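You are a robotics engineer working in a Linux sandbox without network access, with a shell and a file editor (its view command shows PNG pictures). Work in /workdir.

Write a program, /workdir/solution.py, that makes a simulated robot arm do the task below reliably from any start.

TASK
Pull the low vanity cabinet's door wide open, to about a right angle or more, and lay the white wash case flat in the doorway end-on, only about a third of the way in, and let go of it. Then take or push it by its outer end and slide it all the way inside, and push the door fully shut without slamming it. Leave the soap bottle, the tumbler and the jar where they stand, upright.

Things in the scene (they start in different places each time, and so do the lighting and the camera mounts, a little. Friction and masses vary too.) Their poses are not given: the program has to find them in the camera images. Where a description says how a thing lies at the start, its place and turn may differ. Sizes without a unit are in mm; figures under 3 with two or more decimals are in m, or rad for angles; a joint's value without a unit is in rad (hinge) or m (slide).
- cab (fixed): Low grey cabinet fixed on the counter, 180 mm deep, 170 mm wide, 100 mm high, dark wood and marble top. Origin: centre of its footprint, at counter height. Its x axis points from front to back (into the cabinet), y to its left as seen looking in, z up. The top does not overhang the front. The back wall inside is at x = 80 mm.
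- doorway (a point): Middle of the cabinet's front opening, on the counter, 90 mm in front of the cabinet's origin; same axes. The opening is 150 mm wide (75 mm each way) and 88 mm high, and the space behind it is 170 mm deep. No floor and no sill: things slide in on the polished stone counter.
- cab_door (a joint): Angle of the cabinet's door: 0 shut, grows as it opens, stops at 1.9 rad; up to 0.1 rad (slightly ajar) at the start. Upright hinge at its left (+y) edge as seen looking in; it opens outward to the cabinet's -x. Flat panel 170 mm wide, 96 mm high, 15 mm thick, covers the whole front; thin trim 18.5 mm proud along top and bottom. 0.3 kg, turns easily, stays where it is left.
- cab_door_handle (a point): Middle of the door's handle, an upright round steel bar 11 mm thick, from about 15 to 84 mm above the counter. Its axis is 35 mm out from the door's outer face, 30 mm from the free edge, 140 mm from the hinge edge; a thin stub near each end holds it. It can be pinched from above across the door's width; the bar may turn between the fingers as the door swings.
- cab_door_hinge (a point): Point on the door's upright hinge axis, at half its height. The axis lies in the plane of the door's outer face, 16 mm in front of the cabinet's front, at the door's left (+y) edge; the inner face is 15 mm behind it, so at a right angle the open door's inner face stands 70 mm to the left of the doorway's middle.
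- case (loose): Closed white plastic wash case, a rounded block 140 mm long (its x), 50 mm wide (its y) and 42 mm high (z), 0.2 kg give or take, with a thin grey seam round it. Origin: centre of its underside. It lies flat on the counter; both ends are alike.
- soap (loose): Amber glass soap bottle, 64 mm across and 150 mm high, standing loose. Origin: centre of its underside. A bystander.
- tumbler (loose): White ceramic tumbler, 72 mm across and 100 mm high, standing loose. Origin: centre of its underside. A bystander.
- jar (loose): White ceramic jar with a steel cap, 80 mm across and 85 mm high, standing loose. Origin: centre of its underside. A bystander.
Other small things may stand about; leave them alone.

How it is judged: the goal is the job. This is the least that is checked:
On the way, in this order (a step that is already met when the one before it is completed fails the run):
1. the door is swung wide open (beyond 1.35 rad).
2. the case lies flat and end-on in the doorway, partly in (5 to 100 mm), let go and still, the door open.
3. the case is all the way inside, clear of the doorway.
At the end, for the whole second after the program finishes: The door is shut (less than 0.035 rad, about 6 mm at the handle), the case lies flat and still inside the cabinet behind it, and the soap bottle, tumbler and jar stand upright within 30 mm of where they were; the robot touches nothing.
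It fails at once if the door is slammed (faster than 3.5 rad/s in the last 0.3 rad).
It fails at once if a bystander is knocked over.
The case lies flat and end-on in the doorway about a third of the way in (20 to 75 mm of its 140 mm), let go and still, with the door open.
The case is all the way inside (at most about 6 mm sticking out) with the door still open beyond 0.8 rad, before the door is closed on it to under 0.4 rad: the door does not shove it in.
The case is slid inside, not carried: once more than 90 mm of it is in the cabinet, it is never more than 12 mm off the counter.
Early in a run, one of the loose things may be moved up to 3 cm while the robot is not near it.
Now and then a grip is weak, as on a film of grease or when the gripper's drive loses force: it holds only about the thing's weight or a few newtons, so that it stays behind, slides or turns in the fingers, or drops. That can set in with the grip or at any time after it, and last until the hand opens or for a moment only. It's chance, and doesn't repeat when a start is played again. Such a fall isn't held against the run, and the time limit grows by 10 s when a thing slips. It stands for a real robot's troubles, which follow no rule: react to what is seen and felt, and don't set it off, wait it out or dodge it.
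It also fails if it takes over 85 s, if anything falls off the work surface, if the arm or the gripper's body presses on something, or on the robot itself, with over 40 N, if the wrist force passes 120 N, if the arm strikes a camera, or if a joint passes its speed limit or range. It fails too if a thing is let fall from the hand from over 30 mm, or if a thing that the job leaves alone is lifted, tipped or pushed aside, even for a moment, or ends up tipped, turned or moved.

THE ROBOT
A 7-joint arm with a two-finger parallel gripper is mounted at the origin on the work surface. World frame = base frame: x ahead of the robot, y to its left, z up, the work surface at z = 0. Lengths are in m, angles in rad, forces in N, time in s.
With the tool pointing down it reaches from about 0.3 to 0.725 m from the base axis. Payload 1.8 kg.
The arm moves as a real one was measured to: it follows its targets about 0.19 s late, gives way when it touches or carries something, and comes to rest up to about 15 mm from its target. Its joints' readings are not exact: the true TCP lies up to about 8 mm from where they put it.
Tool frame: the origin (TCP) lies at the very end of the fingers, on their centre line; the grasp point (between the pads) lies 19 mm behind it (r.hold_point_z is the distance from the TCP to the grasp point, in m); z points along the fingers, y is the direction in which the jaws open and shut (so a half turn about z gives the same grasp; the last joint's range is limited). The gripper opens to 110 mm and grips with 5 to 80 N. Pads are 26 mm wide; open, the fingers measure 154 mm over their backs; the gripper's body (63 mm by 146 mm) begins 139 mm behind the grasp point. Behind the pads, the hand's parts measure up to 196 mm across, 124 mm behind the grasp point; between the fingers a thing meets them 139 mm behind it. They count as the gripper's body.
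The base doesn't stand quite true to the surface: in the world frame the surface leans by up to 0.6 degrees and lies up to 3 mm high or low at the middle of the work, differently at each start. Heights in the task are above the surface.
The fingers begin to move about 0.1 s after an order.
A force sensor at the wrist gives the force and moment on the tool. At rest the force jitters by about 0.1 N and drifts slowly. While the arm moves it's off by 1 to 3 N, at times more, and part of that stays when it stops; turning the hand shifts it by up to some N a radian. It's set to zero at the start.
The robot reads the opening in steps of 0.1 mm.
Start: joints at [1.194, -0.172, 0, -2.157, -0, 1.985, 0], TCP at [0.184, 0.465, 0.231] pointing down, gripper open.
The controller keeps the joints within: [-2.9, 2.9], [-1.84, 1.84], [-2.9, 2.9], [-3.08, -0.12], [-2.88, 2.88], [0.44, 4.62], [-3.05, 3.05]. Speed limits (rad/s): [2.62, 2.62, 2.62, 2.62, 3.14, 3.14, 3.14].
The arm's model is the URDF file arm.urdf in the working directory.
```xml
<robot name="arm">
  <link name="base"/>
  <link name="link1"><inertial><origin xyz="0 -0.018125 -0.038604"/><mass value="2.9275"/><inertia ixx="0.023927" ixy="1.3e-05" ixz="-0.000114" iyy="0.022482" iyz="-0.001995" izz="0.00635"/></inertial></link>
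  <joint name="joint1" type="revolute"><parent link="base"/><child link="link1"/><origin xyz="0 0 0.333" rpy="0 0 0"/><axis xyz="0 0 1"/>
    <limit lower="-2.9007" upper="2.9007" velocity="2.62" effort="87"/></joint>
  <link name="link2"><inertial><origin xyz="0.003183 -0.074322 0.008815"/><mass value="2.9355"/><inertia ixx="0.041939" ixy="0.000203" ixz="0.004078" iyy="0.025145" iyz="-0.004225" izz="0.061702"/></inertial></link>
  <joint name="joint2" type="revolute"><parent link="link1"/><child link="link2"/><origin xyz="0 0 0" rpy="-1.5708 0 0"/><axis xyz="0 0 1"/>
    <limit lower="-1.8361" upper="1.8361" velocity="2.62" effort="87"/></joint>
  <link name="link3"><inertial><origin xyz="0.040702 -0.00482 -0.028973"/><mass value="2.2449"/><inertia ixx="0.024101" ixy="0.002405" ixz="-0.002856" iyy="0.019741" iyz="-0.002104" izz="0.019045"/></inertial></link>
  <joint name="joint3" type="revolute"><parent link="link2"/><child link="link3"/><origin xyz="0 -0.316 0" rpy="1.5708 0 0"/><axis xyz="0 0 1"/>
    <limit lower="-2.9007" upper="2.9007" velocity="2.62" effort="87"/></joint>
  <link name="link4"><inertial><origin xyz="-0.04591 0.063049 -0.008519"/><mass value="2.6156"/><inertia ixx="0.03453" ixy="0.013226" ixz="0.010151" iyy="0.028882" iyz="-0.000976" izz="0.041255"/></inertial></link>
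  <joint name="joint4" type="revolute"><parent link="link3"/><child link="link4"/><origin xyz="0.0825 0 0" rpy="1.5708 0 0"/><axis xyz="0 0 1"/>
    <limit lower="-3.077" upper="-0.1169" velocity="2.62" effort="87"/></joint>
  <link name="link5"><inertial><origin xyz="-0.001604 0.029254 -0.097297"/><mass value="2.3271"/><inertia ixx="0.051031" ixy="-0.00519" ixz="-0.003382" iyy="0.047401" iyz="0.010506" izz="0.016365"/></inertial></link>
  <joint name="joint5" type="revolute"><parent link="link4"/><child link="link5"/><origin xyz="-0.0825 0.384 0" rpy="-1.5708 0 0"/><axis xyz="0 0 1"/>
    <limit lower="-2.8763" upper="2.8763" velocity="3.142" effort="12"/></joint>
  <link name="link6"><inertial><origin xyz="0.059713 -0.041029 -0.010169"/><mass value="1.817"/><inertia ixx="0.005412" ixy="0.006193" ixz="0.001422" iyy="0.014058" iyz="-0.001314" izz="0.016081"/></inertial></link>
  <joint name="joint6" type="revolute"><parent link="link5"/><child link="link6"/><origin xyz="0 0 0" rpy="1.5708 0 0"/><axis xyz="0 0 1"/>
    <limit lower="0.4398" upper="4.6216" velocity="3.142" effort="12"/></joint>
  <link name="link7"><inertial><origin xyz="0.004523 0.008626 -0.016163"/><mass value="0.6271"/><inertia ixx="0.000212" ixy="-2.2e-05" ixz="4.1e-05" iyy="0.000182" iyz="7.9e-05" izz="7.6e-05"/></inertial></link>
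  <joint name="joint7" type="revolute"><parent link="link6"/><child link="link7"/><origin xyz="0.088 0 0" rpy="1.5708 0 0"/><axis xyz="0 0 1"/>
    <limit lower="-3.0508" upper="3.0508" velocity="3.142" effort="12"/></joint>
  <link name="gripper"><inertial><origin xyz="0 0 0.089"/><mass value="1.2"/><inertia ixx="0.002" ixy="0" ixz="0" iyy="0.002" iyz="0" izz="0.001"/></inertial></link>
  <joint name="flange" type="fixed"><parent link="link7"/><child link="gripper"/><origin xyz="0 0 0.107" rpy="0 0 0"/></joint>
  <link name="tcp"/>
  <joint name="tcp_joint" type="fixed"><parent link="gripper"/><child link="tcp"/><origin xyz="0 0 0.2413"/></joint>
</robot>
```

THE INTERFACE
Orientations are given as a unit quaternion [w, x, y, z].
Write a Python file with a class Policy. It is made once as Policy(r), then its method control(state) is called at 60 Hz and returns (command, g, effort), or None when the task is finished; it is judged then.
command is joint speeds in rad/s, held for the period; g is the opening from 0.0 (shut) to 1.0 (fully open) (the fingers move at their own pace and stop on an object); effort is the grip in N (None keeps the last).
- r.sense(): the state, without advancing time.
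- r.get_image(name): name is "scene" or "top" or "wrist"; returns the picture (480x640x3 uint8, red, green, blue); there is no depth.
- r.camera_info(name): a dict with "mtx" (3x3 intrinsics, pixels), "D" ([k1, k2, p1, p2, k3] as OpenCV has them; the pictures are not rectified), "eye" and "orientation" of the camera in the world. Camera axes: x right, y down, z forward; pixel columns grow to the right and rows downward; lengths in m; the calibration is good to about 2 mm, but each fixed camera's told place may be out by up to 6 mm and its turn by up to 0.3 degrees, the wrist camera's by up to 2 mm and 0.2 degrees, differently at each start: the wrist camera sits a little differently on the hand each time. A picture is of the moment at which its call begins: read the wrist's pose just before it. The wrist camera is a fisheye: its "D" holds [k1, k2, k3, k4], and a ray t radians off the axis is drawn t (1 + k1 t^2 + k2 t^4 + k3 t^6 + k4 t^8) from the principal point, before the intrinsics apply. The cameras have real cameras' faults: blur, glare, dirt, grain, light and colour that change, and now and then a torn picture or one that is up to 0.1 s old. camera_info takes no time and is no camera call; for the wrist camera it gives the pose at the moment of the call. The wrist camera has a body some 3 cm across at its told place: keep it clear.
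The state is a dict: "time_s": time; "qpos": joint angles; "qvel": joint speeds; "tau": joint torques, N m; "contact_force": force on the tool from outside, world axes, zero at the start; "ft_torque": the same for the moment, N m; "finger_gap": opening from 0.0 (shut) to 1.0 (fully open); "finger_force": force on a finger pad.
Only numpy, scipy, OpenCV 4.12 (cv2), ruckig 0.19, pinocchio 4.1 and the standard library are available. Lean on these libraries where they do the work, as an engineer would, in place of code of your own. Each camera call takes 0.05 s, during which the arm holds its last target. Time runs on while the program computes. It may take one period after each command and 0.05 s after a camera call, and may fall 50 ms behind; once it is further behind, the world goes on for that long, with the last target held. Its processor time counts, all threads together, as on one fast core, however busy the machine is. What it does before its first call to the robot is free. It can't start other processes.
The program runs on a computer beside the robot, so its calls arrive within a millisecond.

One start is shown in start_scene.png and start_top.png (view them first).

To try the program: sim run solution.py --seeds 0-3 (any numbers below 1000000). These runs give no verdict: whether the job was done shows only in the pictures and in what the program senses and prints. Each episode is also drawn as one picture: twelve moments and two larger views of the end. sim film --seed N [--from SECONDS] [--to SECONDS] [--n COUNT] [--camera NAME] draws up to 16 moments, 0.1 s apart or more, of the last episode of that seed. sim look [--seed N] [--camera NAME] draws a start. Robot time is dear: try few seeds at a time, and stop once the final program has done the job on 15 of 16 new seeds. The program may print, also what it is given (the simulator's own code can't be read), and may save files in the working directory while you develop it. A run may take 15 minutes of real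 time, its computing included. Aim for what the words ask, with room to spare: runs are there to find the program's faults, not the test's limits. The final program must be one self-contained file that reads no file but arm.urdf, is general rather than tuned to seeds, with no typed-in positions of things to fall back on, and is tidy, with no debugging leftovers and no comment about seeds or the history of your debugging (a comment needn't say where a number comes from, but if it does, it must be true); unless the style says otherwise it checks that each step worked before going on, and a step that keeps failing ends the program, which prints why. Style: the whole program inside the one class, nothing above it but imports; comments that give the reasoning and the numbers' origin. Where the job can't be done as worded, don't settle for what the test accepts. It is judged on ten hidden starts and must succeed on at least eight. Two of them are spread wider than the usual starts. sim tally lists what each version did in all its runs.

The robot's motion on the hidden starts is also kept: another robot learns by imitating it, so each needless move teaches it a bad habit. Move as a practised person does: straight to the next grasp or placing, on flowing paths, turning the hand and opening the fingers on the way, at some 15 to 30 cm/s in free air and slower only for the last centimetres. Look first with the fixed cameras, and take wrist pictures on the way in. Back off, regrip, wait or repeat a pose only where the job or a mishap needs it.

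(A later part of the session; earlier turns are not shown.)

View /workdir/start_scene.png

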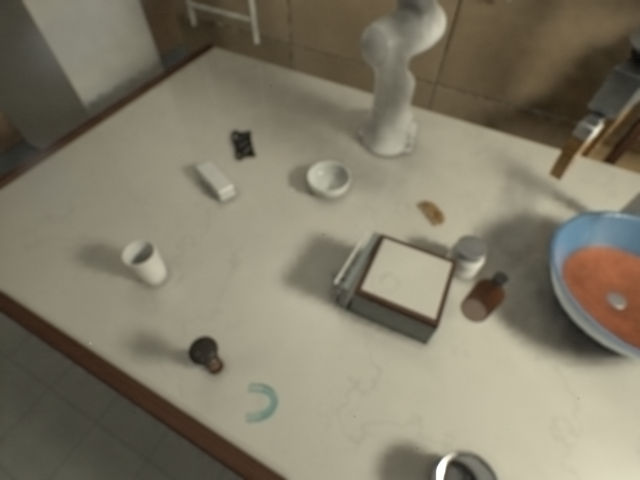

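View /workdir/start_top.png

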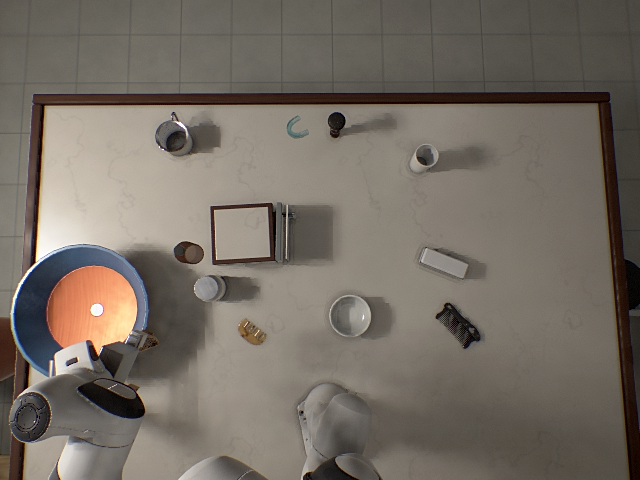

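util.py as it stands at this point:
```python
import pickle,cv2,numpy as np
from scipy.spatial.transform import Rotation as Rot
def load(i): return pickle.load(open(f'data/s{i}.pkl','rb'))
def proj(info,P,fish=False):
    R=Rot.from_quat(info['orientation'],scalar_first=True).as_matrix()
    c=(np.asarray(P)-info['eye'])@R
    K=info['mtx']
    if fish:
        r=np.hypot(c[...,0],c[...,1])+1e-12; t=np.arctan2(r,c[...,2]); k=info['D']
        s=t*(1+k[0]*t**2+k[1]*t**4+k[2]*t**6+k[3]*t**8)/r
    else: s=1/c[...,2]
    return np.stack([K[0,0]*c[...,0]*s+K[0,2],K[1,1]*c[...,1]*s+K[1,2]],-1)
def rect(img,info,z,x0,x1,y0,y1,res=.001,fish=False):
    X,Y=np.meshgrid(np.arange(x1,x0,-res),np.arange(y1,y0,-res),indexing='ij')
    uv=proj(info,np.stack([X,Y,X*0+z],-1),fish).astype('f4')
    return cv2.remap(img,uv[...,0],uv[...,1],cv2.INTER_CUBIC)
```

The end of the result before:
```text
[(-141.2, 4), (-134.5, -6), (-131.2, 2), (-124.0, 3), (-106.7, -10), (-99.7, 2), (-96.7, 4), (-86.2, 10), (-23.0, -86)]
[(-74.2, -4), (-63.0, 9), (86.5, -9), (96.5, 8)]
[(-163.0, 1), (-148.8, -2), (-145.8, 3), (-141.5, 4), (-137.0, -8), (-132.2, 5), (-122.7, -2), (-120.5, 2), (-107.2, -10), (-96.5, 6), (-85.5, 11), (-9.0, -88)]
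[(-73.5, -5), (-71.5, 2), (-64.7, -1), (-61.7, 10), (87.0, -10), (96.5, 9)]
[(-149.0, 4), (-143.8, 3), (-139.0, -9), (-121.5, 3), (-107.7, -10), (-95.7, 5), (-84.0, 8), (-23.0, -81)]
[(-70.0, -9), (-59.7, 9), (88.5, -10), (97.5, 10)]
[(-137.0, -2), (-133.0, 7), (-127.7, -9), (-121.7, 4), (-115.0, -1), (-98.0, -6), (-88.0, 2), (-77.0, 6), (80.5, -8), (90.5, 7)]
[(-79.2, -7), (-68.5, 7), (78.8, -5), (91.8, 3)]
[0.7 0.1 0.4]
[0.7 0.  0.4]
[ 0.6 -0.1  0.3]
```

```bash
cd /workdir; cat > vis.py <<'E'
import cv2
import numpy as np
from scipy.optimize import least_squares
from scipy.spatial.transform import Rotation


class Policy:
    CAB_TOP = 0.100
    CAB_HALF = (0.090, 0.085)
    MARBLE_HALF = (0.0795, 0.0745)
    HINGE = (-0.106, 0.085)
    CASE_HALF = (0.070, 0.025)
    CASE_TOP = 0.040
    floor=0.

    @staticmethod
    def _place(pose, pts):
        """Plane points of the frame at pose (x, y, yaw), in the world; broadcasts."""
        pose, pts = np.asarray(pose, float), np.asarray(pts, float)
        c, s = np.cos(pose[..., 2]), np.sin(pose[..., 2])
        x, y = pts[..., 0], pts[..., 1]
        return np.stack([pose[..., 0] + c * x - s * y, pose[..., 1] + s * x + c * y], -1)

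    @staticmethod
    def _local(pose, pts):
        """World points in the frame at pose: the inverse of _place."""
        c, s = np.cos(pose[2]), np.sin(pose[2])
        return (np.asarray(pts) - pose[:2]) @ np.array([[c, -s], [s, c]])

    def _door_frame(self, cab, angle):
        """Frame at the hinge that turns with the door; the cabinet's axes when shut."""
        return np.r_[self._place(cab, self.HINGE), cab[2] - angle]

    def _view(self, name, image, info, gap):
        grey = cv2.cvtColor(image, cv2.COLOR_RGB2GRAY).astype(np.float32)
        grey = np.log(grey + 0.08 * grey.mean() + 1.0)
        view = dict(info, grey=grey, fisheye=name == "wrist",
                    rot=Rotation.from_quat(info["orientation"], scalar_first=True).as_matrix())
        return view

    @staticmethod
    def _project(view, pts):
        cam = (pts - view["eye"]) @ view["rot"]
        x, y, z = cam[..., 0], cam[..., 1], np.maximum(cam[..., 2], 1e-3)
        k, mtx = view["D"], view["mtx"]
        if view["fisheye"]:
            r = np.hypot(x, y) + 1e-9
            t = np.minimum(np.arctan2(r, z), 0.9)
            t2 = t * t
            scale = t * (1 + t2 * (k[0] + t2 * (k[1] + t2 * (k[2] + t2 * k[3])))) / r
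            u, v = x * scale, y * scale
        else:
            x, y = x / z, y / z
            r2 = x * x + y * y
            scale = 1 + r2 * (k[0] + r2 * (k[1] + r2 * k[4]))
            u = x * scale + 2 * k[2] * x * y + k[3] * (r2 + 2 * x * x)
            v = y * scale + 2 * k[3] * x * y + k[2] * (r2 + 2 * y * y)
        return (mtx[0, 0] * u + mtx[0, 2]).astype(np.float32), (mtx[1, 1] * v + mtx[1, 2]).astype(np.float32)

    def _sample(self, view, xy, height):
        """Log brightness at a 2-D array of points at one height; NaN where unseen."""
        pts = np.dstack([xy, np.full(xy.shape[:2], self.floor + height)])
        return cv2.remap(view["grey"], *self._project(view, pts), cv2.INTER_LINEAR, borderValue=np.nan)

    @staticmethod
    def _grid(xs, ys):
        return np.dstack(np.meshgrid(xs, ys, indexing="ij"))

    def _slopes(self, view, pose, height, n, res):
        axis = np.arange(-n, n + 1) * res
        flat = self._sample(view, self._place(pose, self._grid(axis, axis)), height)
        flat = cv2.GaussianBlur(flat, (5, 5), 0.8)
        return flat, np.nan_to_num(np.dstack(np.gradient(flat)) * (0.002 / res))

    def _match(self, view, pose, height, boxes, span, turns, res, keep=None):
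        """Best pose of a set of concentric rectangles near pose, and its score."""
        m = round(span / res)
        n = m + int(np.max([half for half, _ in boxes]) / res) + 2
        big = int(n * min(1.42, 1.02 + np.abs(turns).max()))
        flat, slopes = self._slopes(view, pose, height, big, res)
        if keep is not None:
            axis = np.arange(-big, big + 1) * res
            slopes *= keep(self._place(pose, self._grid(axis, axis)), flat)[..., None]
        best = (pose, 0.0)
        for turn in turns:
            c, s = np.cos(turn), np.sin(turn)
            warp = np.array([[c, s, big - n * (c + s)], [-s, c, big - n * (c - s)]])
            g = cv2.warpAffine(slopes, warp, (2 * n + 1,) * 2, flags=cv2.INTER_LINEAR | cv2.WARP_INVERSE_MAP)
            across = (c * g[..., 0] + s * g[..., 1], c * g[..., 1] - s * g[..., 0])
            score, count = 0, 0
            for half, sign in boxes:
                for ax in (0, 1):
                    # The long sides count as two halves, so that both must be there.
                    parts = 2 if half[1 - ax] > 0.05 else 1
                    length = int(0.9 * half[1 - ax] / parts / res) * 2 + 1
                    line = cv2.blur(across[ax], (length, 1) if ax == 0 else (1, length))
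                    for side in (-1, 1):
                        edge = np.abs(line) if sign == 0 else np.maximum(-side * sign * line, 0)
                        edge = np.log(np.minimum(edge, 0.08 if sign == 0 else 0.25) + 0.004)
                        for part in range(parts):
                            at = [0, 0]
                            at[ax] = round(side * half[ax] / res)
                            at[1 - ax] = (2 * part - parts + 1) * (length // 2)
                            i, j = n + at[0] - m, n + at[1] - m
                            score = score + edge[i:i + 2 * m + 1, j:j + 2 * m + 1]
                            count += 1
            _, top, _, (j, i) = cv2.minMaxLoc(score)
            top = np.exp(top / count)
            if top > best[1]:
                frame = pose + [0, 0, turn]
                best = (np.r_[self._place(frame, [(i - m) * res, (j - m) * res]), frame[2]], top)
        return best

    def _fit_marble(self, view, cab):
        """Sub-pixel fit of the marble's outline: (x, y, yaw, counter height), or None."""
        offsets = np.arange(-0.006, 0.0061, 0.0005)
        points, axes, sides = [], [], []
        for ax in (0, 1):
            along = np.linspace(-0.066, 0.066, 48)
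            for side in (-1, 1):
                grid = self._grid(side * (self.MARBLE_HALF[ax] + offsets), along)
                grid = grid[..., ::-1] if ax else grid
                strip = np.exp(self._sample(view, self._place(cab, grid), self.CAB_TOP))
                strip = strip.reshape(len(offsets), 8, 6).mean(2)
                for profile, mid in zip(strip.T, along.reshape(8, 6).mean(1)):
                    if np.isnan(profile).any() or profile[:5].mean() < 1.25 * profile.min():
                        continue
                    fall = np.maximum(-np.gradient(profile), 0) ** 3
                    edge = side * (self.MARBLE_HALF[ax] + fall @ offsets / fall.sum())
                    points.append((mid, edge) if ax else (edge, mid))
                    axes.append(ax)
                    sides.append(side)
        seen = list(zip(axes, sides))
        if min(seen.count(edge) for edge in ((0, -1), (1, -1), (1, 1))) < 2:
            return None
        eye = view["eye"]
        rays = (self._place(cab, points) - eye[:2]) / (eye[2] - self.floor - self.CAB_TOP)
        wanted = np.array(sides) * np.array(self.MARBLE_HALF)[axes]

        def misfit(p):
            local = self._local(p, eye[:2] + rays * (eye[2] - p[3] - self.CAB_TOP))
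            return local[np.arange(len(axes)), axes] - wanted

        fit = least_squares(misfit, np.r_[cab, self.floor], loss="soft_l1", f_scale=0.0005, max_nfev=12)
        return fit.x if np.median(np.abs(fit.fun)) < 0.001 else None

    def _door_angle(self, view, cab, angles):
        """Door angle at which the white trim and the panel's top edges show best, and its score."""
        frames = np.array([self._door_frame(cab, a) for a in angles])[:, None]
        along = np.linspace(-0.160, -0.030, 24)

        def line(x, height):
            return self._sample(view, self._place(frames, np.c_[np.full(24, x), along]), height)

        def strength(contrast):
            return np.sqrt(np.maximum(np.nan_to_num(contrast).reshape(-1, 4, 6).mean(2), 0)).mean(1)

        trim = line(-0.0165, 0.089)
        score = strength(trim - line(-0.0115, 0.089)) + strength(trim - line(-0.0225, 0.089))
        for x in (0.0, 0.015):
            step = line(x + 0.002, 0.098) - line(x - 0.002, 0.098)
            score += 0.5 * (strength(step) + strength(-step))
        return angles[np.argmax(score)], score.max()

    def _find_cabinet(self, view):
        boxes = [(self.MARBLE_HALF, 1), (self.CAB_HALF, -1)]
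        cab, _ = self._match(view, np.array([0.5, 0, 0]), self.CAB_TOP, boxes, 0.45, np.arange(-0.8, 0.8, 0.06), 0.004)
        options = []
        for quarter in range(4):
            pose, score = self._match(view, cab + [0, 0, quarter * np.pi / 2], self.CAB_TOP, boxes, 0.012,
                                      np.arange(-0.05, 0.051, 0.01), 0.001)
            angle, door = self._door_angle(view, pose, np.arange(0, 0.15, 0.005))
            options.append((door * score, pose, angle, score, door))
        return sorted(options, key=lambda o: -o[0])

    def _find_case(self, view, cab):
        def keep(xy, flat):
            local = self._local(cab, xy)
            return (np.abs(local[..., 0] + 0.025) > 0.135) | (np.abs(local[..., 1]) > 0.105)
        boxes = [(self.CASE_HALF, 0)]
        case, s0 = self._match(view, np.array([0.5, 0, 0]), self.CASE_TOP, boxes, 0.5, np.arange(-1.57, 1.57, 0.07), 0.003, keep)
        return self._match(view, case, self.CASE_TOP, boxes, 0.01, np.arange(-0.06, 0.061, 0.02), 0.001),s0

    def _rims(self, view, centre, span):
        res = 0.002
        m = round(span / res); n = m + 22
        _, slopes = self._slopes(view, np.r_[centre, 0], 0.1, n, res)
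        score = 0
        for a in np.arange(12) * np.pi / 6:
            arc = 0
            radial = np.abs(slopes[..., 0] * np.float32(np.cos(a)) + slopes[..., 1] * np.float32(np.sin(a)))
            for b in (a - 0.17, a, a + 0.17):
                i, j = n - m + round(0.036 * np.cos(b) / res), n - m + round(0.036 * np.sin(b) / res)
                arc = arc + radial[i:i + 2 * m + 1, j:j + 2 * m + 1] / 3
            score = score + np.log(np.minimum(arc, 0.08) + 0.004) / 12
        return np.exp(score)
E
cat > tv.py <<'E'
from util import *
from vis import Policy
import time
cv2.setNumThreads(1)
np.set_printoptions(precision=3,suppress=True,linewidth=200)
P=Policy(); ims=[]; res=[]
for i in range(24):
    d=load(i); v=P._view('top',d['top'][0],d['top_info'],0); t=time.time()
    o=P._find_cabinet(v); cab=o[0][1]; t1=time.time()
    (case,s),s0=P._find_case(v,cab); t2=time.time()
    R=P._rims(v,[.5,0],.5); t3=time.time(); pk=[]
    for k in range(6):
        _,top,_,(j,ii)=cv2.minMaxLoc(R); pk.append((.5+(ii-250)*.002,(j-250)*.002,top)); cv2.circle(R,(j,ii),25,0,-1)
    print(i,cab,'%.3f s%.2f'%(o[0][2],o[0][3]),np.array([x[0] for x in o]),case,'%.3f %.3f'%(s,s0),np.array(pk)[:,2],'%.2f %.2f %.2f'%(t1-t,t2-t1,t3-t2))
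    im=d['top'][0].copy()
    def poly(pose,h,z):
        c=P._place(pose,np.array([[1,1],[1,-1],[-1,-1],[-1,1]])*h); cv2.polylines(im,[(proj(d['top_info'],np.c_[c,[z]*4])*16).astype('i4')],True,(255,0,0),1,cv2.LINE_AA,4)
    poly(case,P.CASE_HALF,.04); poly(cab,P.CAB_HALF,.1)
    cv2.circle(im,tuple(proj(d['top_info'],np.r_[P._place(P._door_frame(cab,o[0][2]),[-.035,-.14]),.08]).round().astype(int).tolist()),2,(0,255,0),-1)
    for k,p in enumerate(pk): cv2.putText(im,str(k),tuple((proj(d['top_info'],[p[0],p[1],.1])+[-4,4]).astype(int).tolist()),0,.4,(255,255,0))
    ims.append(im[70:380,100:560,::-1]); res.append((cab,o[0][2],case,pk))
pickle.dump(res,open('data/res.pkl','wb'))
cv2.imwrite('m.png',np.vstack([np.hstack(ims[i*4:i*4+4]) for i in range(6)]))
E
OMP_NUM_THREADS=1 python3 tv.py
```

View /workdir/m.png

```text
0 [0.674 0.194 1.391] 0.075 s0.15 [0.341 0.091 0.029 0.013] [ 0.24 -0.38  0.7 ] 0.084 0.084 [0.078 0.072 0.071 0.062 0.054 0.051] 0.18 0.20 0.03
1 [0.602 0.129 1.831] 0.030 s0.22 [0.307 0.11  0.021 0.014] [ 0.233 -0.372  0.7  ] 0.084 0.084 [0.074 0.074 0.068 0.062 0.048 0.048] 0.15 0.16 0.03
2 [0.651 0.245 1.441] 0.060 s0.15 [0.463 0.086 0.032 0.024] [ 0.246 -0.387  0.44 ] 0.084 0.084 [0.083 0.08  0.078 0.069 0.068 0.065] 0.17 0.19 0.03
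3 [0.64  0.12  1.671] 0.005 s0.23 [0.502 0.109 0.03  0.022] [ 0.244 -0.396  0.3  ] 0.084 0.084 [0.081 0.072 0.067 0.063 0.051 0.051] 0.16 0.18 0.03
4 [0.573 0.186 1.441] 0.055 s0.16 [0.392 0.069 0.029 0.02 ] [ 0.237 -0.392  0.33 ] 0.084 0.083 [0.082 0.075 0.071 0.065 0.063 0.053] 0.16 0.18 0.03
5 [0.555 0.09  1.521] 0.000 s0.25 [0.603 0.121 0.035 0.028] [ 0.386 -0.224  0.63 ] 0.084 0.084 [0.076 0.072 0.064 0.06  0.053 0.048] 0.16 0.18 0.03
6 [0.573 0.143 1.581] 0.095 s0.19 [0.312 0.118 0.044 0.019] [ 0.234 -0.397  0.72 ] 0.084 0.084 [0.079 0.079 0.078 0.075 0.074 0.074] 0.16 0.18 0.03
7 [0.624 0.217 1.511] 0.025 s0.19 [0.502 0.109 0.041 0.028] [ 0.236 -0.383  0.7  ] 0.084 0.084 [0.077 0.077 0.069 0.06  0.059 0.056] 0.16 0.18 0.03
8 [0.596 0.25  1.781] 0.070 s0.16 [0.35  0.098 0.045 0.032] [ 0.24  -0.395  0.61 ] 0.084 0.084 [0.082 0.08  0.073 0.073 0.067 0.063] 0.16 0.18 0.03
9 [0.639 0.231 1.751] 0.065 s0.15 [0.358 0.067 0.034 0.017] [ 0.606 -0.26   0.95 ] 0.084 0.079 [0.081 0.076 0.064 0.064 0.059 0.058] 0.16 0.19 0.03
10 [0.604 0.192 1.481] 0.045 s0.17 [0.443 0.101 0.03  0.021] [ 0.236 -0.38   0.7  ] 0.084 0.084 [0.08  0.079 0.068 0.066 0.059 0.056] 0.16 0.18 0.03
11 [0.485 0.274 1.411] 0.000 s0.19 [0.436 0.116 0.027 0.023] [ 0.235 -0.395  0.96 ] 0.076 0.068 [0.07  0.061 0.056 0.055 0.05  0.048] 0.16 0.19 0.03
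12 [0.667 0.156 1.481] 0.025 s0.20 [0.473 0.11  0.024 0.016] [ 0.239 -0.38   0.58 ] 0.084 0.083 [0.076 0.074 0.068 0.066 0.064 0.06 ] 0.16 0.19 0.03
13 [0.55  0.152 1.511] 0.010 s0.24 [0.59  0.134 0.038 0.027] [ 0.246 -0.396  1.03 ] 0.084 0.083 [0.079 0.077 0.066 0.065 0.059 0.058] 0.16 0.19 0.03
14 [0.549 0.058 1.791] 0.065 s0.25 [0.679 0.127 0.038 0.025] [ 0.239 -0.389  0.35 ] 0.084 0.082 [0.074 0.074 0.064 0.061 0.059 0.057] 0.16 0.19 0.03
15 [0.566 0.286 1.441] 0.055 s0.17 [0.444 0.122 0.037 0.03 ] [ 0.238 -0.379  0.65 ] 0.084 0.084 [0.073 0.071 0.071 0.068 0.064 0.059] 0.16 0.19 0.03
16 [0.659 0.188 1.561] 0.055 s0.16 [0.404 0.087 0.027 0.023] [ 0.238 -0.399  0.33 ] 0.084 0.084 [0.075 0.071 0.07  0.07  0.067 0.055] 0.16 0.19 0.03
17 [0.645 0.089 1.541] 0.010 s0.21 [0.507 0.092 0.032 0.018] [ 0.456 -0.388  1.44 ] 0.084 0.074 [0.08  0.073 0.064 0.059 0.057 0.057] 0.16 0.19 0.03
18 [0.636 0.216 1.441] 0.090 s0.15 [0.412 0.069 0.033 0.03 ] [ 0.243 -0.392  0.26 ] 0.084 0.083 [0.083 0.077 0.075 0.073 0.071 0.06 ] 0.16 0.19 0.03
19 [0.648 0.239 1.451] 0.025 s0.18 [0.484 0.095 0.042 0.028] [ 0.243 -0.385  0.8  ] 0.084 0.083 [0.08  0.076 0.069 0.069 0.063 0.059] 0.16 0.19 0.03
20 [0.516 0.143 1.641] 0.035 s0.20 [0.549 0.105 0.039 0.024] [ 0.234 -0.389  0.71 ] 0.084 0.084 [0.078 0.069 0.068 0.065 0.064 0.064] 0.16 0.18 0.03
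21 [0.637 0.209 1.441] 0.050 s0.18 [0.479 0.113 0.04  0.027] [ 0.249 -0.388  0.37 ] 0.084 0.084 [0.084 0.08  0.067 0.067 0.066 0.065] 0.16 0.18 0.03
22 [0.585 0.055 1.691] 0.050 s0.25 [0.433 0.159 0.035 0.024] [ 0.23  -0.388  0.72 ] 0.084 0.083 [0.078 0.07  0.063 0.063 0.057 0.056] 0.15 0.18 0.03
23 [0.66  0.275 1.461] 0.055 s0.13 [0.317 0.067 0.026 0.019] [ 0.889 -0.064 -0.88 ] 0.073 0.068 [0.062 0.061 0.059 0.057 0.05  0.049] 0.16 0.17 0.03
```

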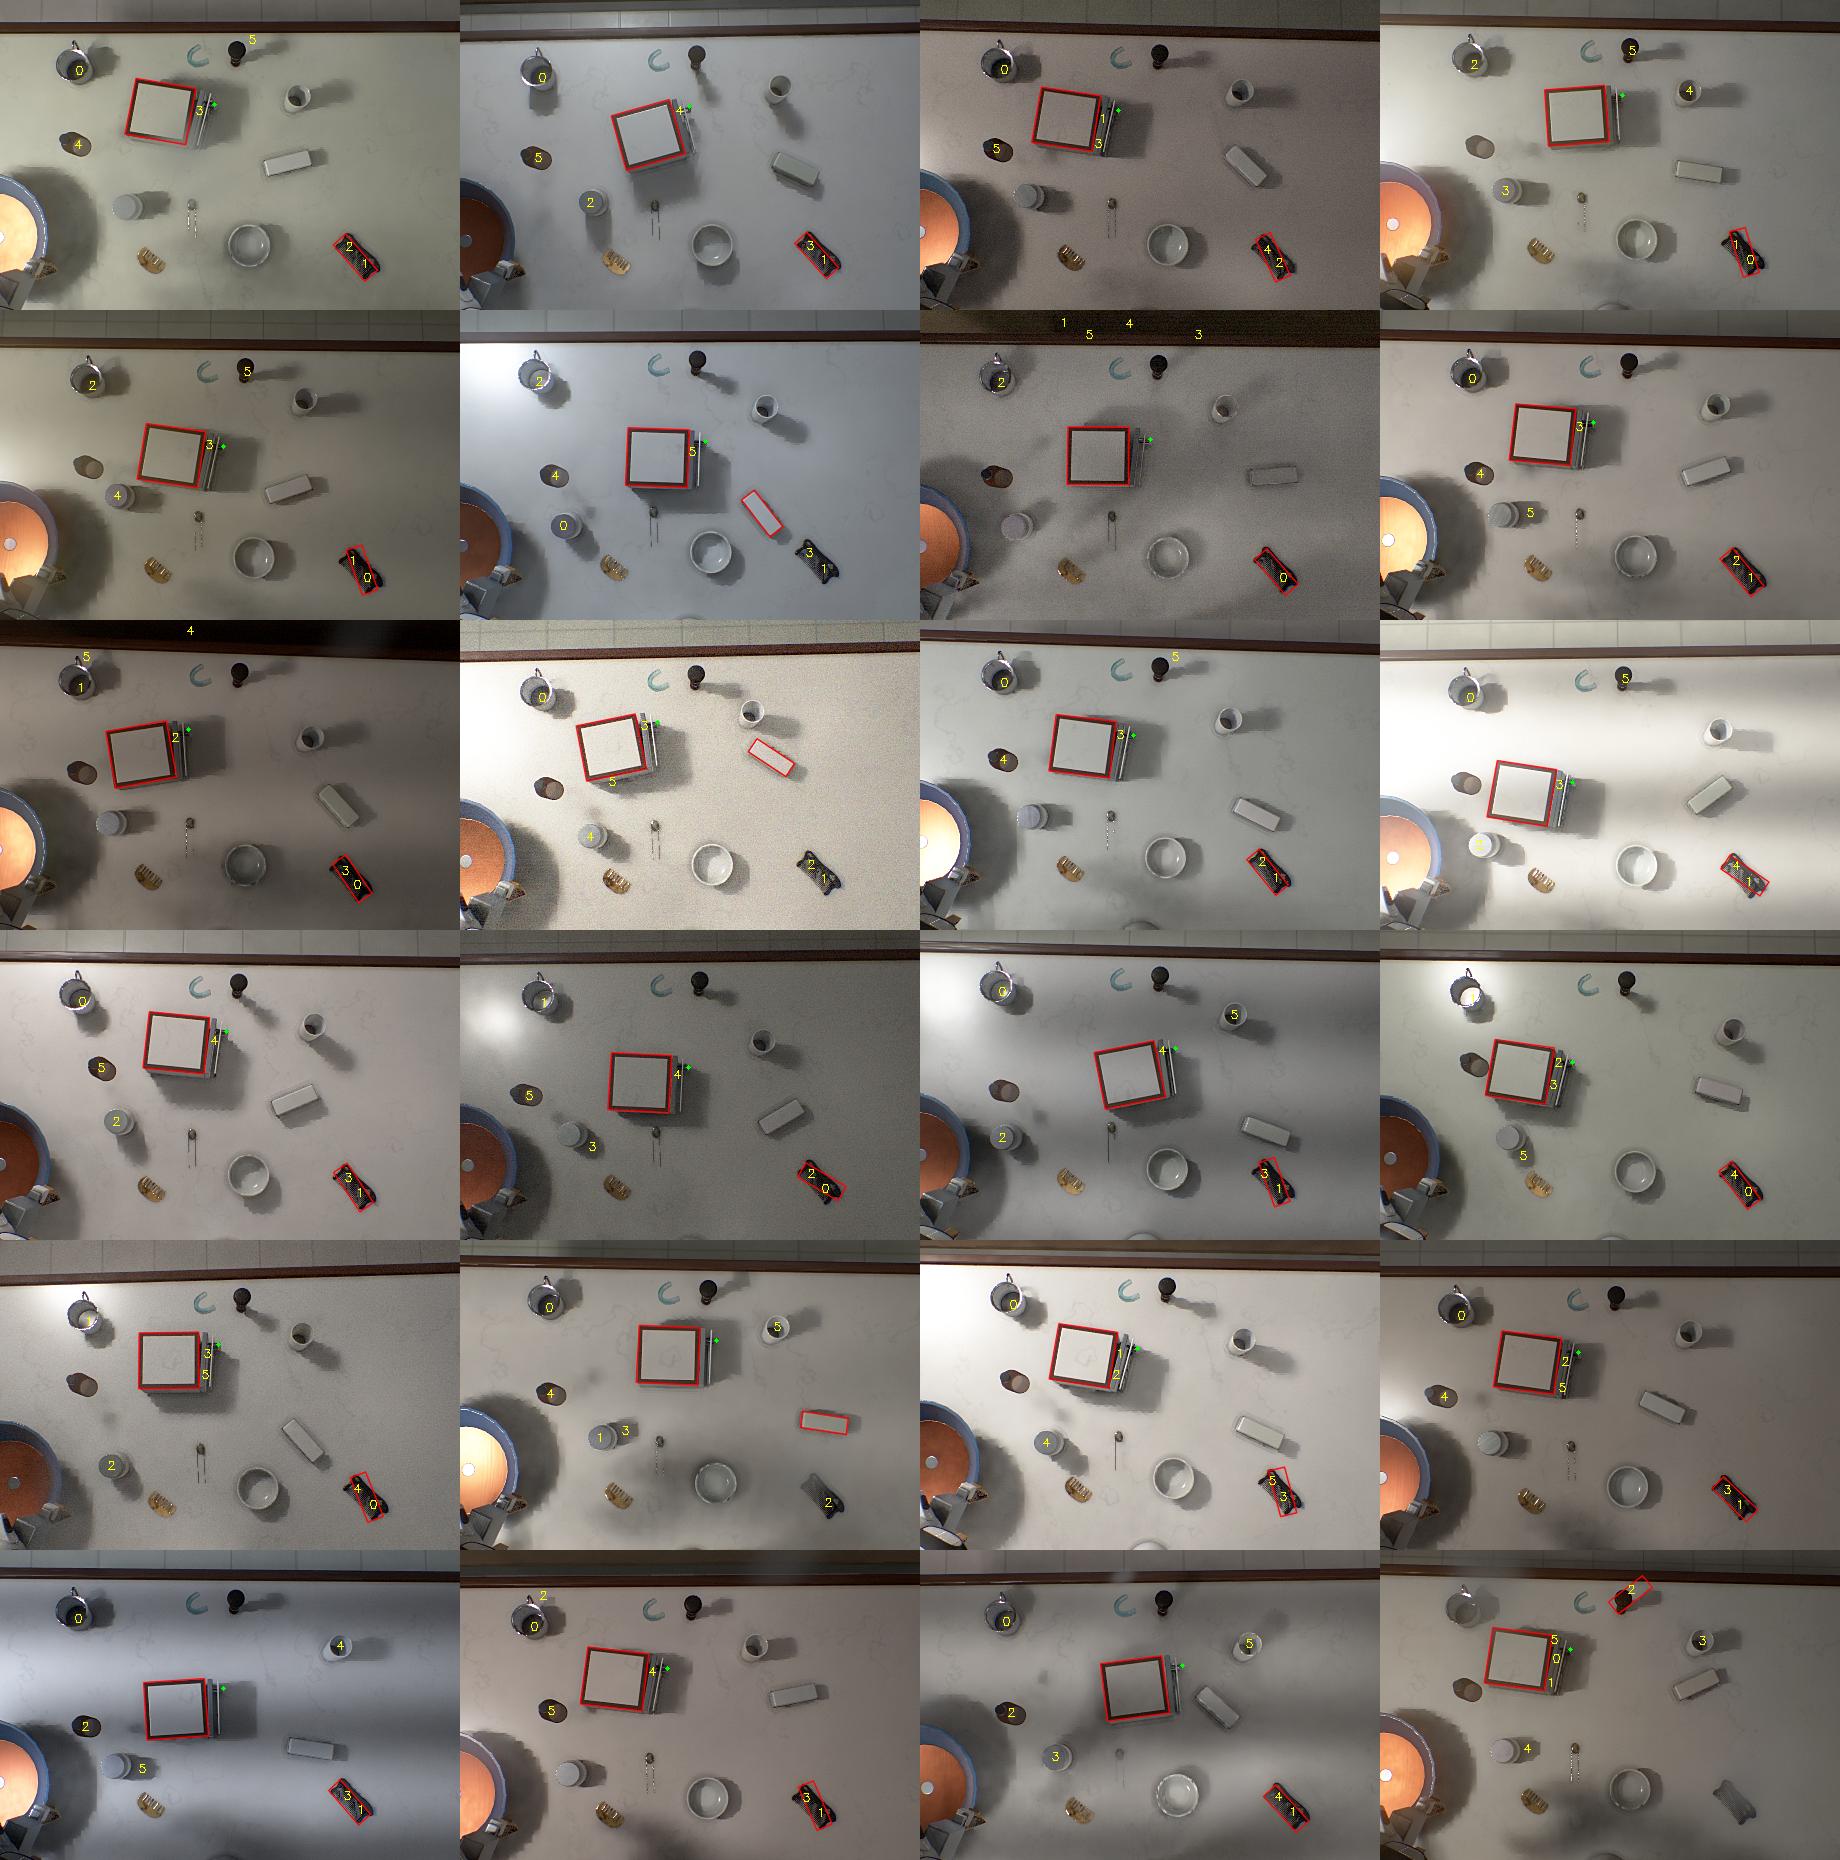

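```bash
cd /workdir; python3 - <<'E'
s=open('vis.py').read()
a=s.index('    def _slopes'); b=s.index('    def _fit_marble')
s=s[:a]+'''    def _edges(self, view, pose, height, n, res, signed):
        axis = np.arange(-n, n + 1) * res
        flat = self._sample(view, self._place(pose, self._grid(axis, axis)), height)
        gx, gy = np.nan_to_num(np.gradient(cv2.GaussianBlur(flat, (5, 5), 0.7), np.float32(res / 0.002)))
        if signed:
            return np.dstack([gx, gy]) / (np.hypot(gx, gy) + 0.1)[..., None]
        tensor = cv2.GaussianBlur(np.dstack([gx * gx - gy * gy, 2 * gx * gy, gx * gx + gy * gy]), (0, 0), 0.0015 / res)
        return tensor[..., :2] / (tensor[..., 2:] + self.EPS ** 2)

    EPS=0.02
    def _match(self, view, pose, height, boxes, span, turns, res, keep=None):
        """Best pose of a set of concentric rectangles near pose, and its score."""
        signed = boxes[0][1] != 0
        m = round(span / res)
        n = m + int(np.max([half for half, _ in boxes]) / res) + 2
        big = int(n * min(1.42, 1.02 + np.abs(turns).max()))
        edges = self._edges(view, pose, height, big, res, signed)
        if keep is not None:
            axis = np.arange(-big, big + 1) * res
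            edges *= keep(self._place(pose, self._grid(axis, axis)))[..., None]
        best = (pose, 0.0)
        for turn in turns:
            c, s = np.cos(turn), np.sin(turn)
            warp = np.array([[c, s, big - n * (c + s)], [-s, c, big - n * (c - s)]])
            e = cv2.warpAffine(edges, warp, (2 * n + 1,) * 2, flags=cv2.INTER_LINEAR | cv2.WARP_INVERSE_MAP)
            if signed:
                across = (e @ np.float32([c, s]), e @ np.float32([-s, c]))
            else:
                e = e @ np.float32([c * c - s * s, 2 * c * s])
                across = (e, -e)
            score, count = 0, 0
            for half, sign in boxes:
                for ax in (0, 1):
                    # Long sides count as two halves, so that both must be there.
                    parts = 2 if half[1 - ax] > 0.05 else 1
                    length = int(0.9 * half[1 - ax] / parts / res) * 2 + 1
                    line = cv2.blur(across[ax], (length, 1) if ax == 0 else (1, length))
                    for side in (-1, 1):
                        edge = np.log(np.maximum(line * (-side * sign if signed else 1), 0) + 0.1)
                        for part in range(parts):
                            at = [0, 0]
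                            at[ax] = round(side * half[ax] / res)
                            at[1 - ax] = (2 * part - parts + 1) * (length // 2)
                            i, j = n + at[0] - m, n + at[1] - m
                            score = score + edge[i:i + 2 * m + 1, j:j + 2 * m + 1]
                            count += 1
            _, top, _, (j, i) = cv2.minMaxLoc(score)
            top = np.exp(top / count)
            if top > best[1]:
                frame = pose + [0, 0, turn]
                best = (np.r_[self._place(frame, [(i - m) * res, (j - m) * res]), frame[2]], top)
        return best

'''+s[b:]
s=s.replace('def keep(xy, flat)','def keep(xy)')
a=s.index('    def _rims')
s=s[:a]+'''    def _rims(self, view, centre, span):
        res = 0.002
        m = round(span / res); n = m + 22
        edges = self._edges(view, np.r_[centre, 0], 0.1, n, res, False)
        score = 0
        for a in np.arange(48) * np.pi / 24:
            i, j = n - m + round(0.035 * np.cos(a) / res), n - m + round(0.035 * np.sin(a) / res)
            score = score + edges[i:i + 2 * m + 1, j:j + 2 * m + 1] @ np.float32([np.cos(2 * a), np.sin(2 * a)])
        return score / 48
'''
open('vis.py','w').write(s)
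s=open('tv.py').read()
s=s.replace("    R=P._rims","""    def keep(xy):
        l=P._local(cab,xy); return ((np.abs(l[...,0]+.025)>.135)|(np.abs(l[...,1])>.105))&(np.linalg.norm(xy-case[:2],axis=-1)>.09)
    s2=P._match(v,np.array([.5,0,0]),.04,[(P.CASE_HALF,0)],.5,np.arange(-1.57,1.57,.07),.003,keep)[1]
    R=P._rims""").replace("'%.3f %.3f'%(s,s0)","'%.2f %.2f %.2f'%(s,s0,s2)")
open('tv.py','w').write(s)
E
OMP_NUM_THREADS=1 python3 tv.py
```

View /workdir/m.png

```text
0 [0.674 0.193 1.401] 0.070 s0.63 [1.441 0.419 0.211 0.091] [ 0.524 -0.185 -1.32 ] 0.86 0.90 0.85 [0.821 0.788 0.654 0.577 0.566 0.562] 0.11 0.12 0.13
1 [0.602 0.129 1.831] 0.030 s0.77 [1.073 0.383 0.168 0.118] [ 0.231 -0.371  0.72 ] 0.82 0.86 0.70 [0.812 0.806 0.717 0.635 0.612 0.58 ] 0.09 0.10 0.13
2 [0.651 0.245 1.441] 0.060 s0.67 [2.061 0.382 0.222 0.161] [ 0.527 -0.308  0.81 ] 0.94 0.98 0.85 [0.859 0.723 0.71  0.569 0.567 0.551] 0.10 0.10 0.13
3 [0.64  0.12  1.671] 0.005 s0.81 [1.75  0.38  0.208 0.149] [ 0.481 -0.259  1.44 ] 0.89 0.79 0.73 [0.82  0.729 0.723 0.691 0.603 0.582] 0.09 0.11 0.14
4 [0.573 0.187 1.431] 0.060 s0.62 [1.548 0.219 0.193 0.134] [ 0.485 -0.171 -1.22 ] 0.85 0.87 0.71 [0.831 0.777 0.731 0.662 0.608 0.586] 0.09 0.10 0.13
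5 [0.555 0.09  1.521] 0.000 s0.85 [2.051 0.413 0.228 0.188] [ 0.386 -0.223  0.65 ] 0.90 0.97 0.72 [0.869 0.815 0.696 0.672 0.574 0.555] 0.09 0.10 0.13
6 [0.573 0.142 1.581] 0.095 s0.75 [1.209 0.464 0.304 0.13 ] [ 0.235 -0.387  0.74 ] 0.61 0.77 0.60 [0.706 0.607 0.579 0.562 0.558 0.527] 0.10 0.11 0.14
7 [0.624 0.217 1.511] 0.025 s0.73 [1.944 0.422 0.275 0.183] [ 0.235 -0.383  0.72 ] 0.78 0.88 0.87 [0.828 0.777 0.74  0.602 0.576 0.552] 0.10 0.10 0.13
8 [0.594 0.252 1.751] 0.090 s0.66 [1.864 0.322 0.284 0.217] [ 0.463 -0.354  0.76 ] 0.89 0.92 0.88 [0.844 0.772 0.719 0.662 0.586 0.512] 0.09 0.10 0.13
9 [0.639 0.231 1.751] 0.065 s0.63 [1.516 0.288 0.202 0.109] [ 0.605 -0.259  0.95 ] 0.84 0.94 0.70 [0.811 0.687 0.655 0.655 0.58  0.532] 0.09 0.11 0.14
10 [0.604 0.192 1.471] 0.045 s0.67 [1.763 0.391 0.243 0.112] [ 0.413 -0.347  1.16 ] 0.91 0.94 0.77 [0.859 0.809 0.72  0.58  0.561 0.554] 0.10 0.12 0.13
11 [0.485 0.274 1.411] 0.000 s0.71 [1.6   0.425 0.183 0.163] [ 0.482 -0.299 -0.94 ] 0.81 0.87 0.74 [0.848 0.782 0.697 0.627 0.594 0.553] 0.09 0.10 0.13
12 [0.667 0.156 1.491] 0.030 s0.71 [1.608 0.389 0.202 0.182] [ 0.507 -0.2   -1.17 ] 0.82 0.88 0.70 [0.821 0.791 0.741 0.693 0.612 0.562] 0.09 0.10 0.13
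13 [0.551 0.151 1.511] 0.000 s0.81 [2.004 0.482 0.243 0.203] [ 0.445 -0.279 -1.04 ] 0.86 0.95 0.74 [0.81  0.654 0.621 0.592 0.579 0.487] 0.09 0.10 0.14
14 [0.55  0.058 1.791] 0.065 s0.85 [2.292 0.434 0.225 0.145] [ 0.392 -0.366  1.23 ] 0.92 0.95 0.71 [0.882 0.712 0.709 0.696 0.593 0.519] 0.10 0.10 0.13
15 [0.566 0.287 1.431] 0.055 s0.66 [1.759 0.4   0.238 0.189] [ 0.235 -0.377  0.72 ] 0.78 0.85 0.78 [0.811 0.804 0.696 0.688 0.605 0.542] 0.09 0.10 0.13
16 [0.659 0.188 1.561] 0.055 s0.65 [1.642 0.355 0.184 0.175] [ 0.411 -0.211  0.69 ] 0.88 0.90 0.64 [0.81  0.752 0.678 0.617 0.595 0.514] 0.09 0.10 0.14
17 [0.645 0.088 1.571] 0.015 s0.83 [1.998 0.436 0.272 0.158] [ 0.456 -0.391  1.42 ] 0.89 0.88 0.59 [0.883 0.806 0.736 0.726 0.603 0.55 ] 0.09 0.10 0.13
18 [0.635 0.216 1.431] 0.085 s0.67 [1.831 0.298 0.223 0.203] [ 0.419 -0.32   1.18 ] 0.83 0.82 0.67 [0.83  0.774 0.732 0.723 0.598 0.57 ] 0.09 0.11 0.14
19 [0.648 0.239 1.451] 0.025 s0.67 [1.832 0.358 0.269 0.178] [ 0.521 -0.17   1.14 ] 0.91 0.96 0.75 [0.838 0.766 0.61  0.608 0.587 0.561] 0.10 0.11 0.13
20 [0.515 0.143 1.641] 0.035 s0.77 [2.148 0.413 0.264 0.166] [ 0.234 -0.389  0.72 ] 0.81 0.86 0.79 [0.852 0.767 0.732 0.605 0.57  0.527] 0.09 0.11 0.14
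21 [0.638 0.211 1.431] 0.065 s0.68 [1.789 0.361 0.261 0.177] [ 0.591 -0.333 -1.39 ] 0.83 0.80 0.71 [0.839 0.759 0.742 0.611 0.599 0.536] 0.09 0.11 0.14
22 [0.585 0.055 1.691] 0.050 s0.86 [1.47  0.546 0.231 0.16 ] [ 0.532 -0.192  0.81 ] 0.84 0.90 0.81 [0.72  0.707 0.659 0.627 0.574 0.524] 0.10 0.11 0.14
23 [0.66  0.276 1.451] 0.065 s0.61 [1.466 0.276 0.197 0.141] [ 0.604 -0.278 -1.13 ] 0.84 0.88 0.62 [0.844 0.677 0.605 0.6   0.557 0.54 ] 0.10 0.11 0.14
```

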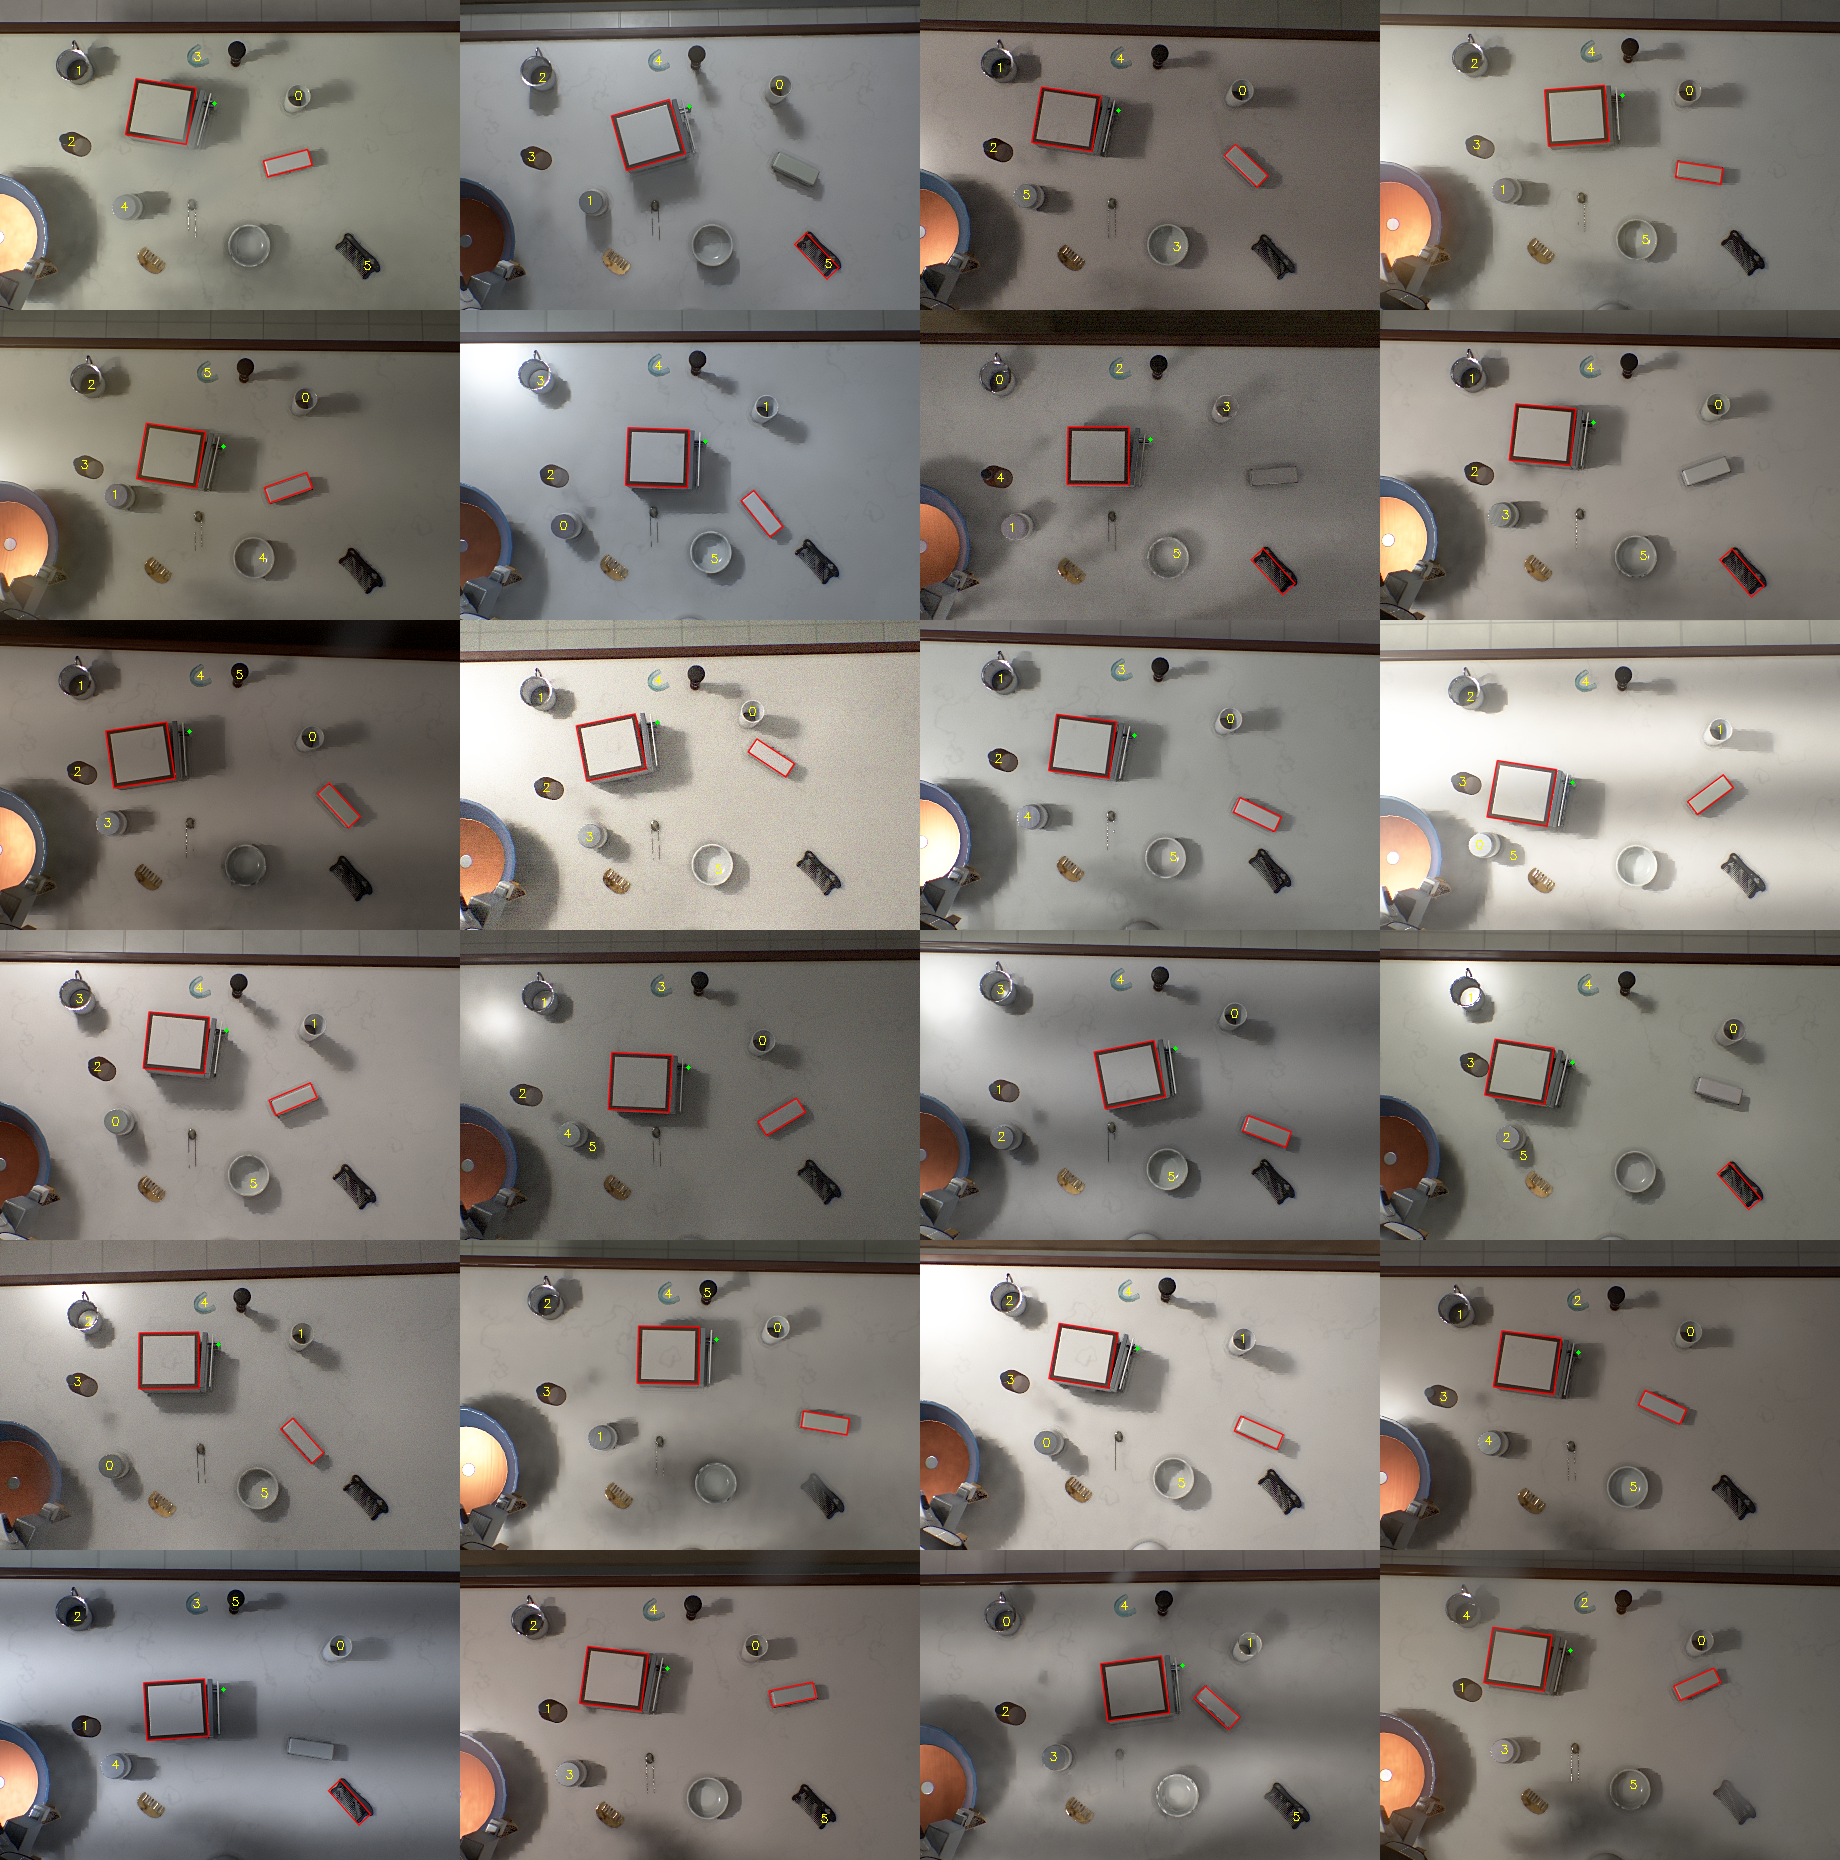

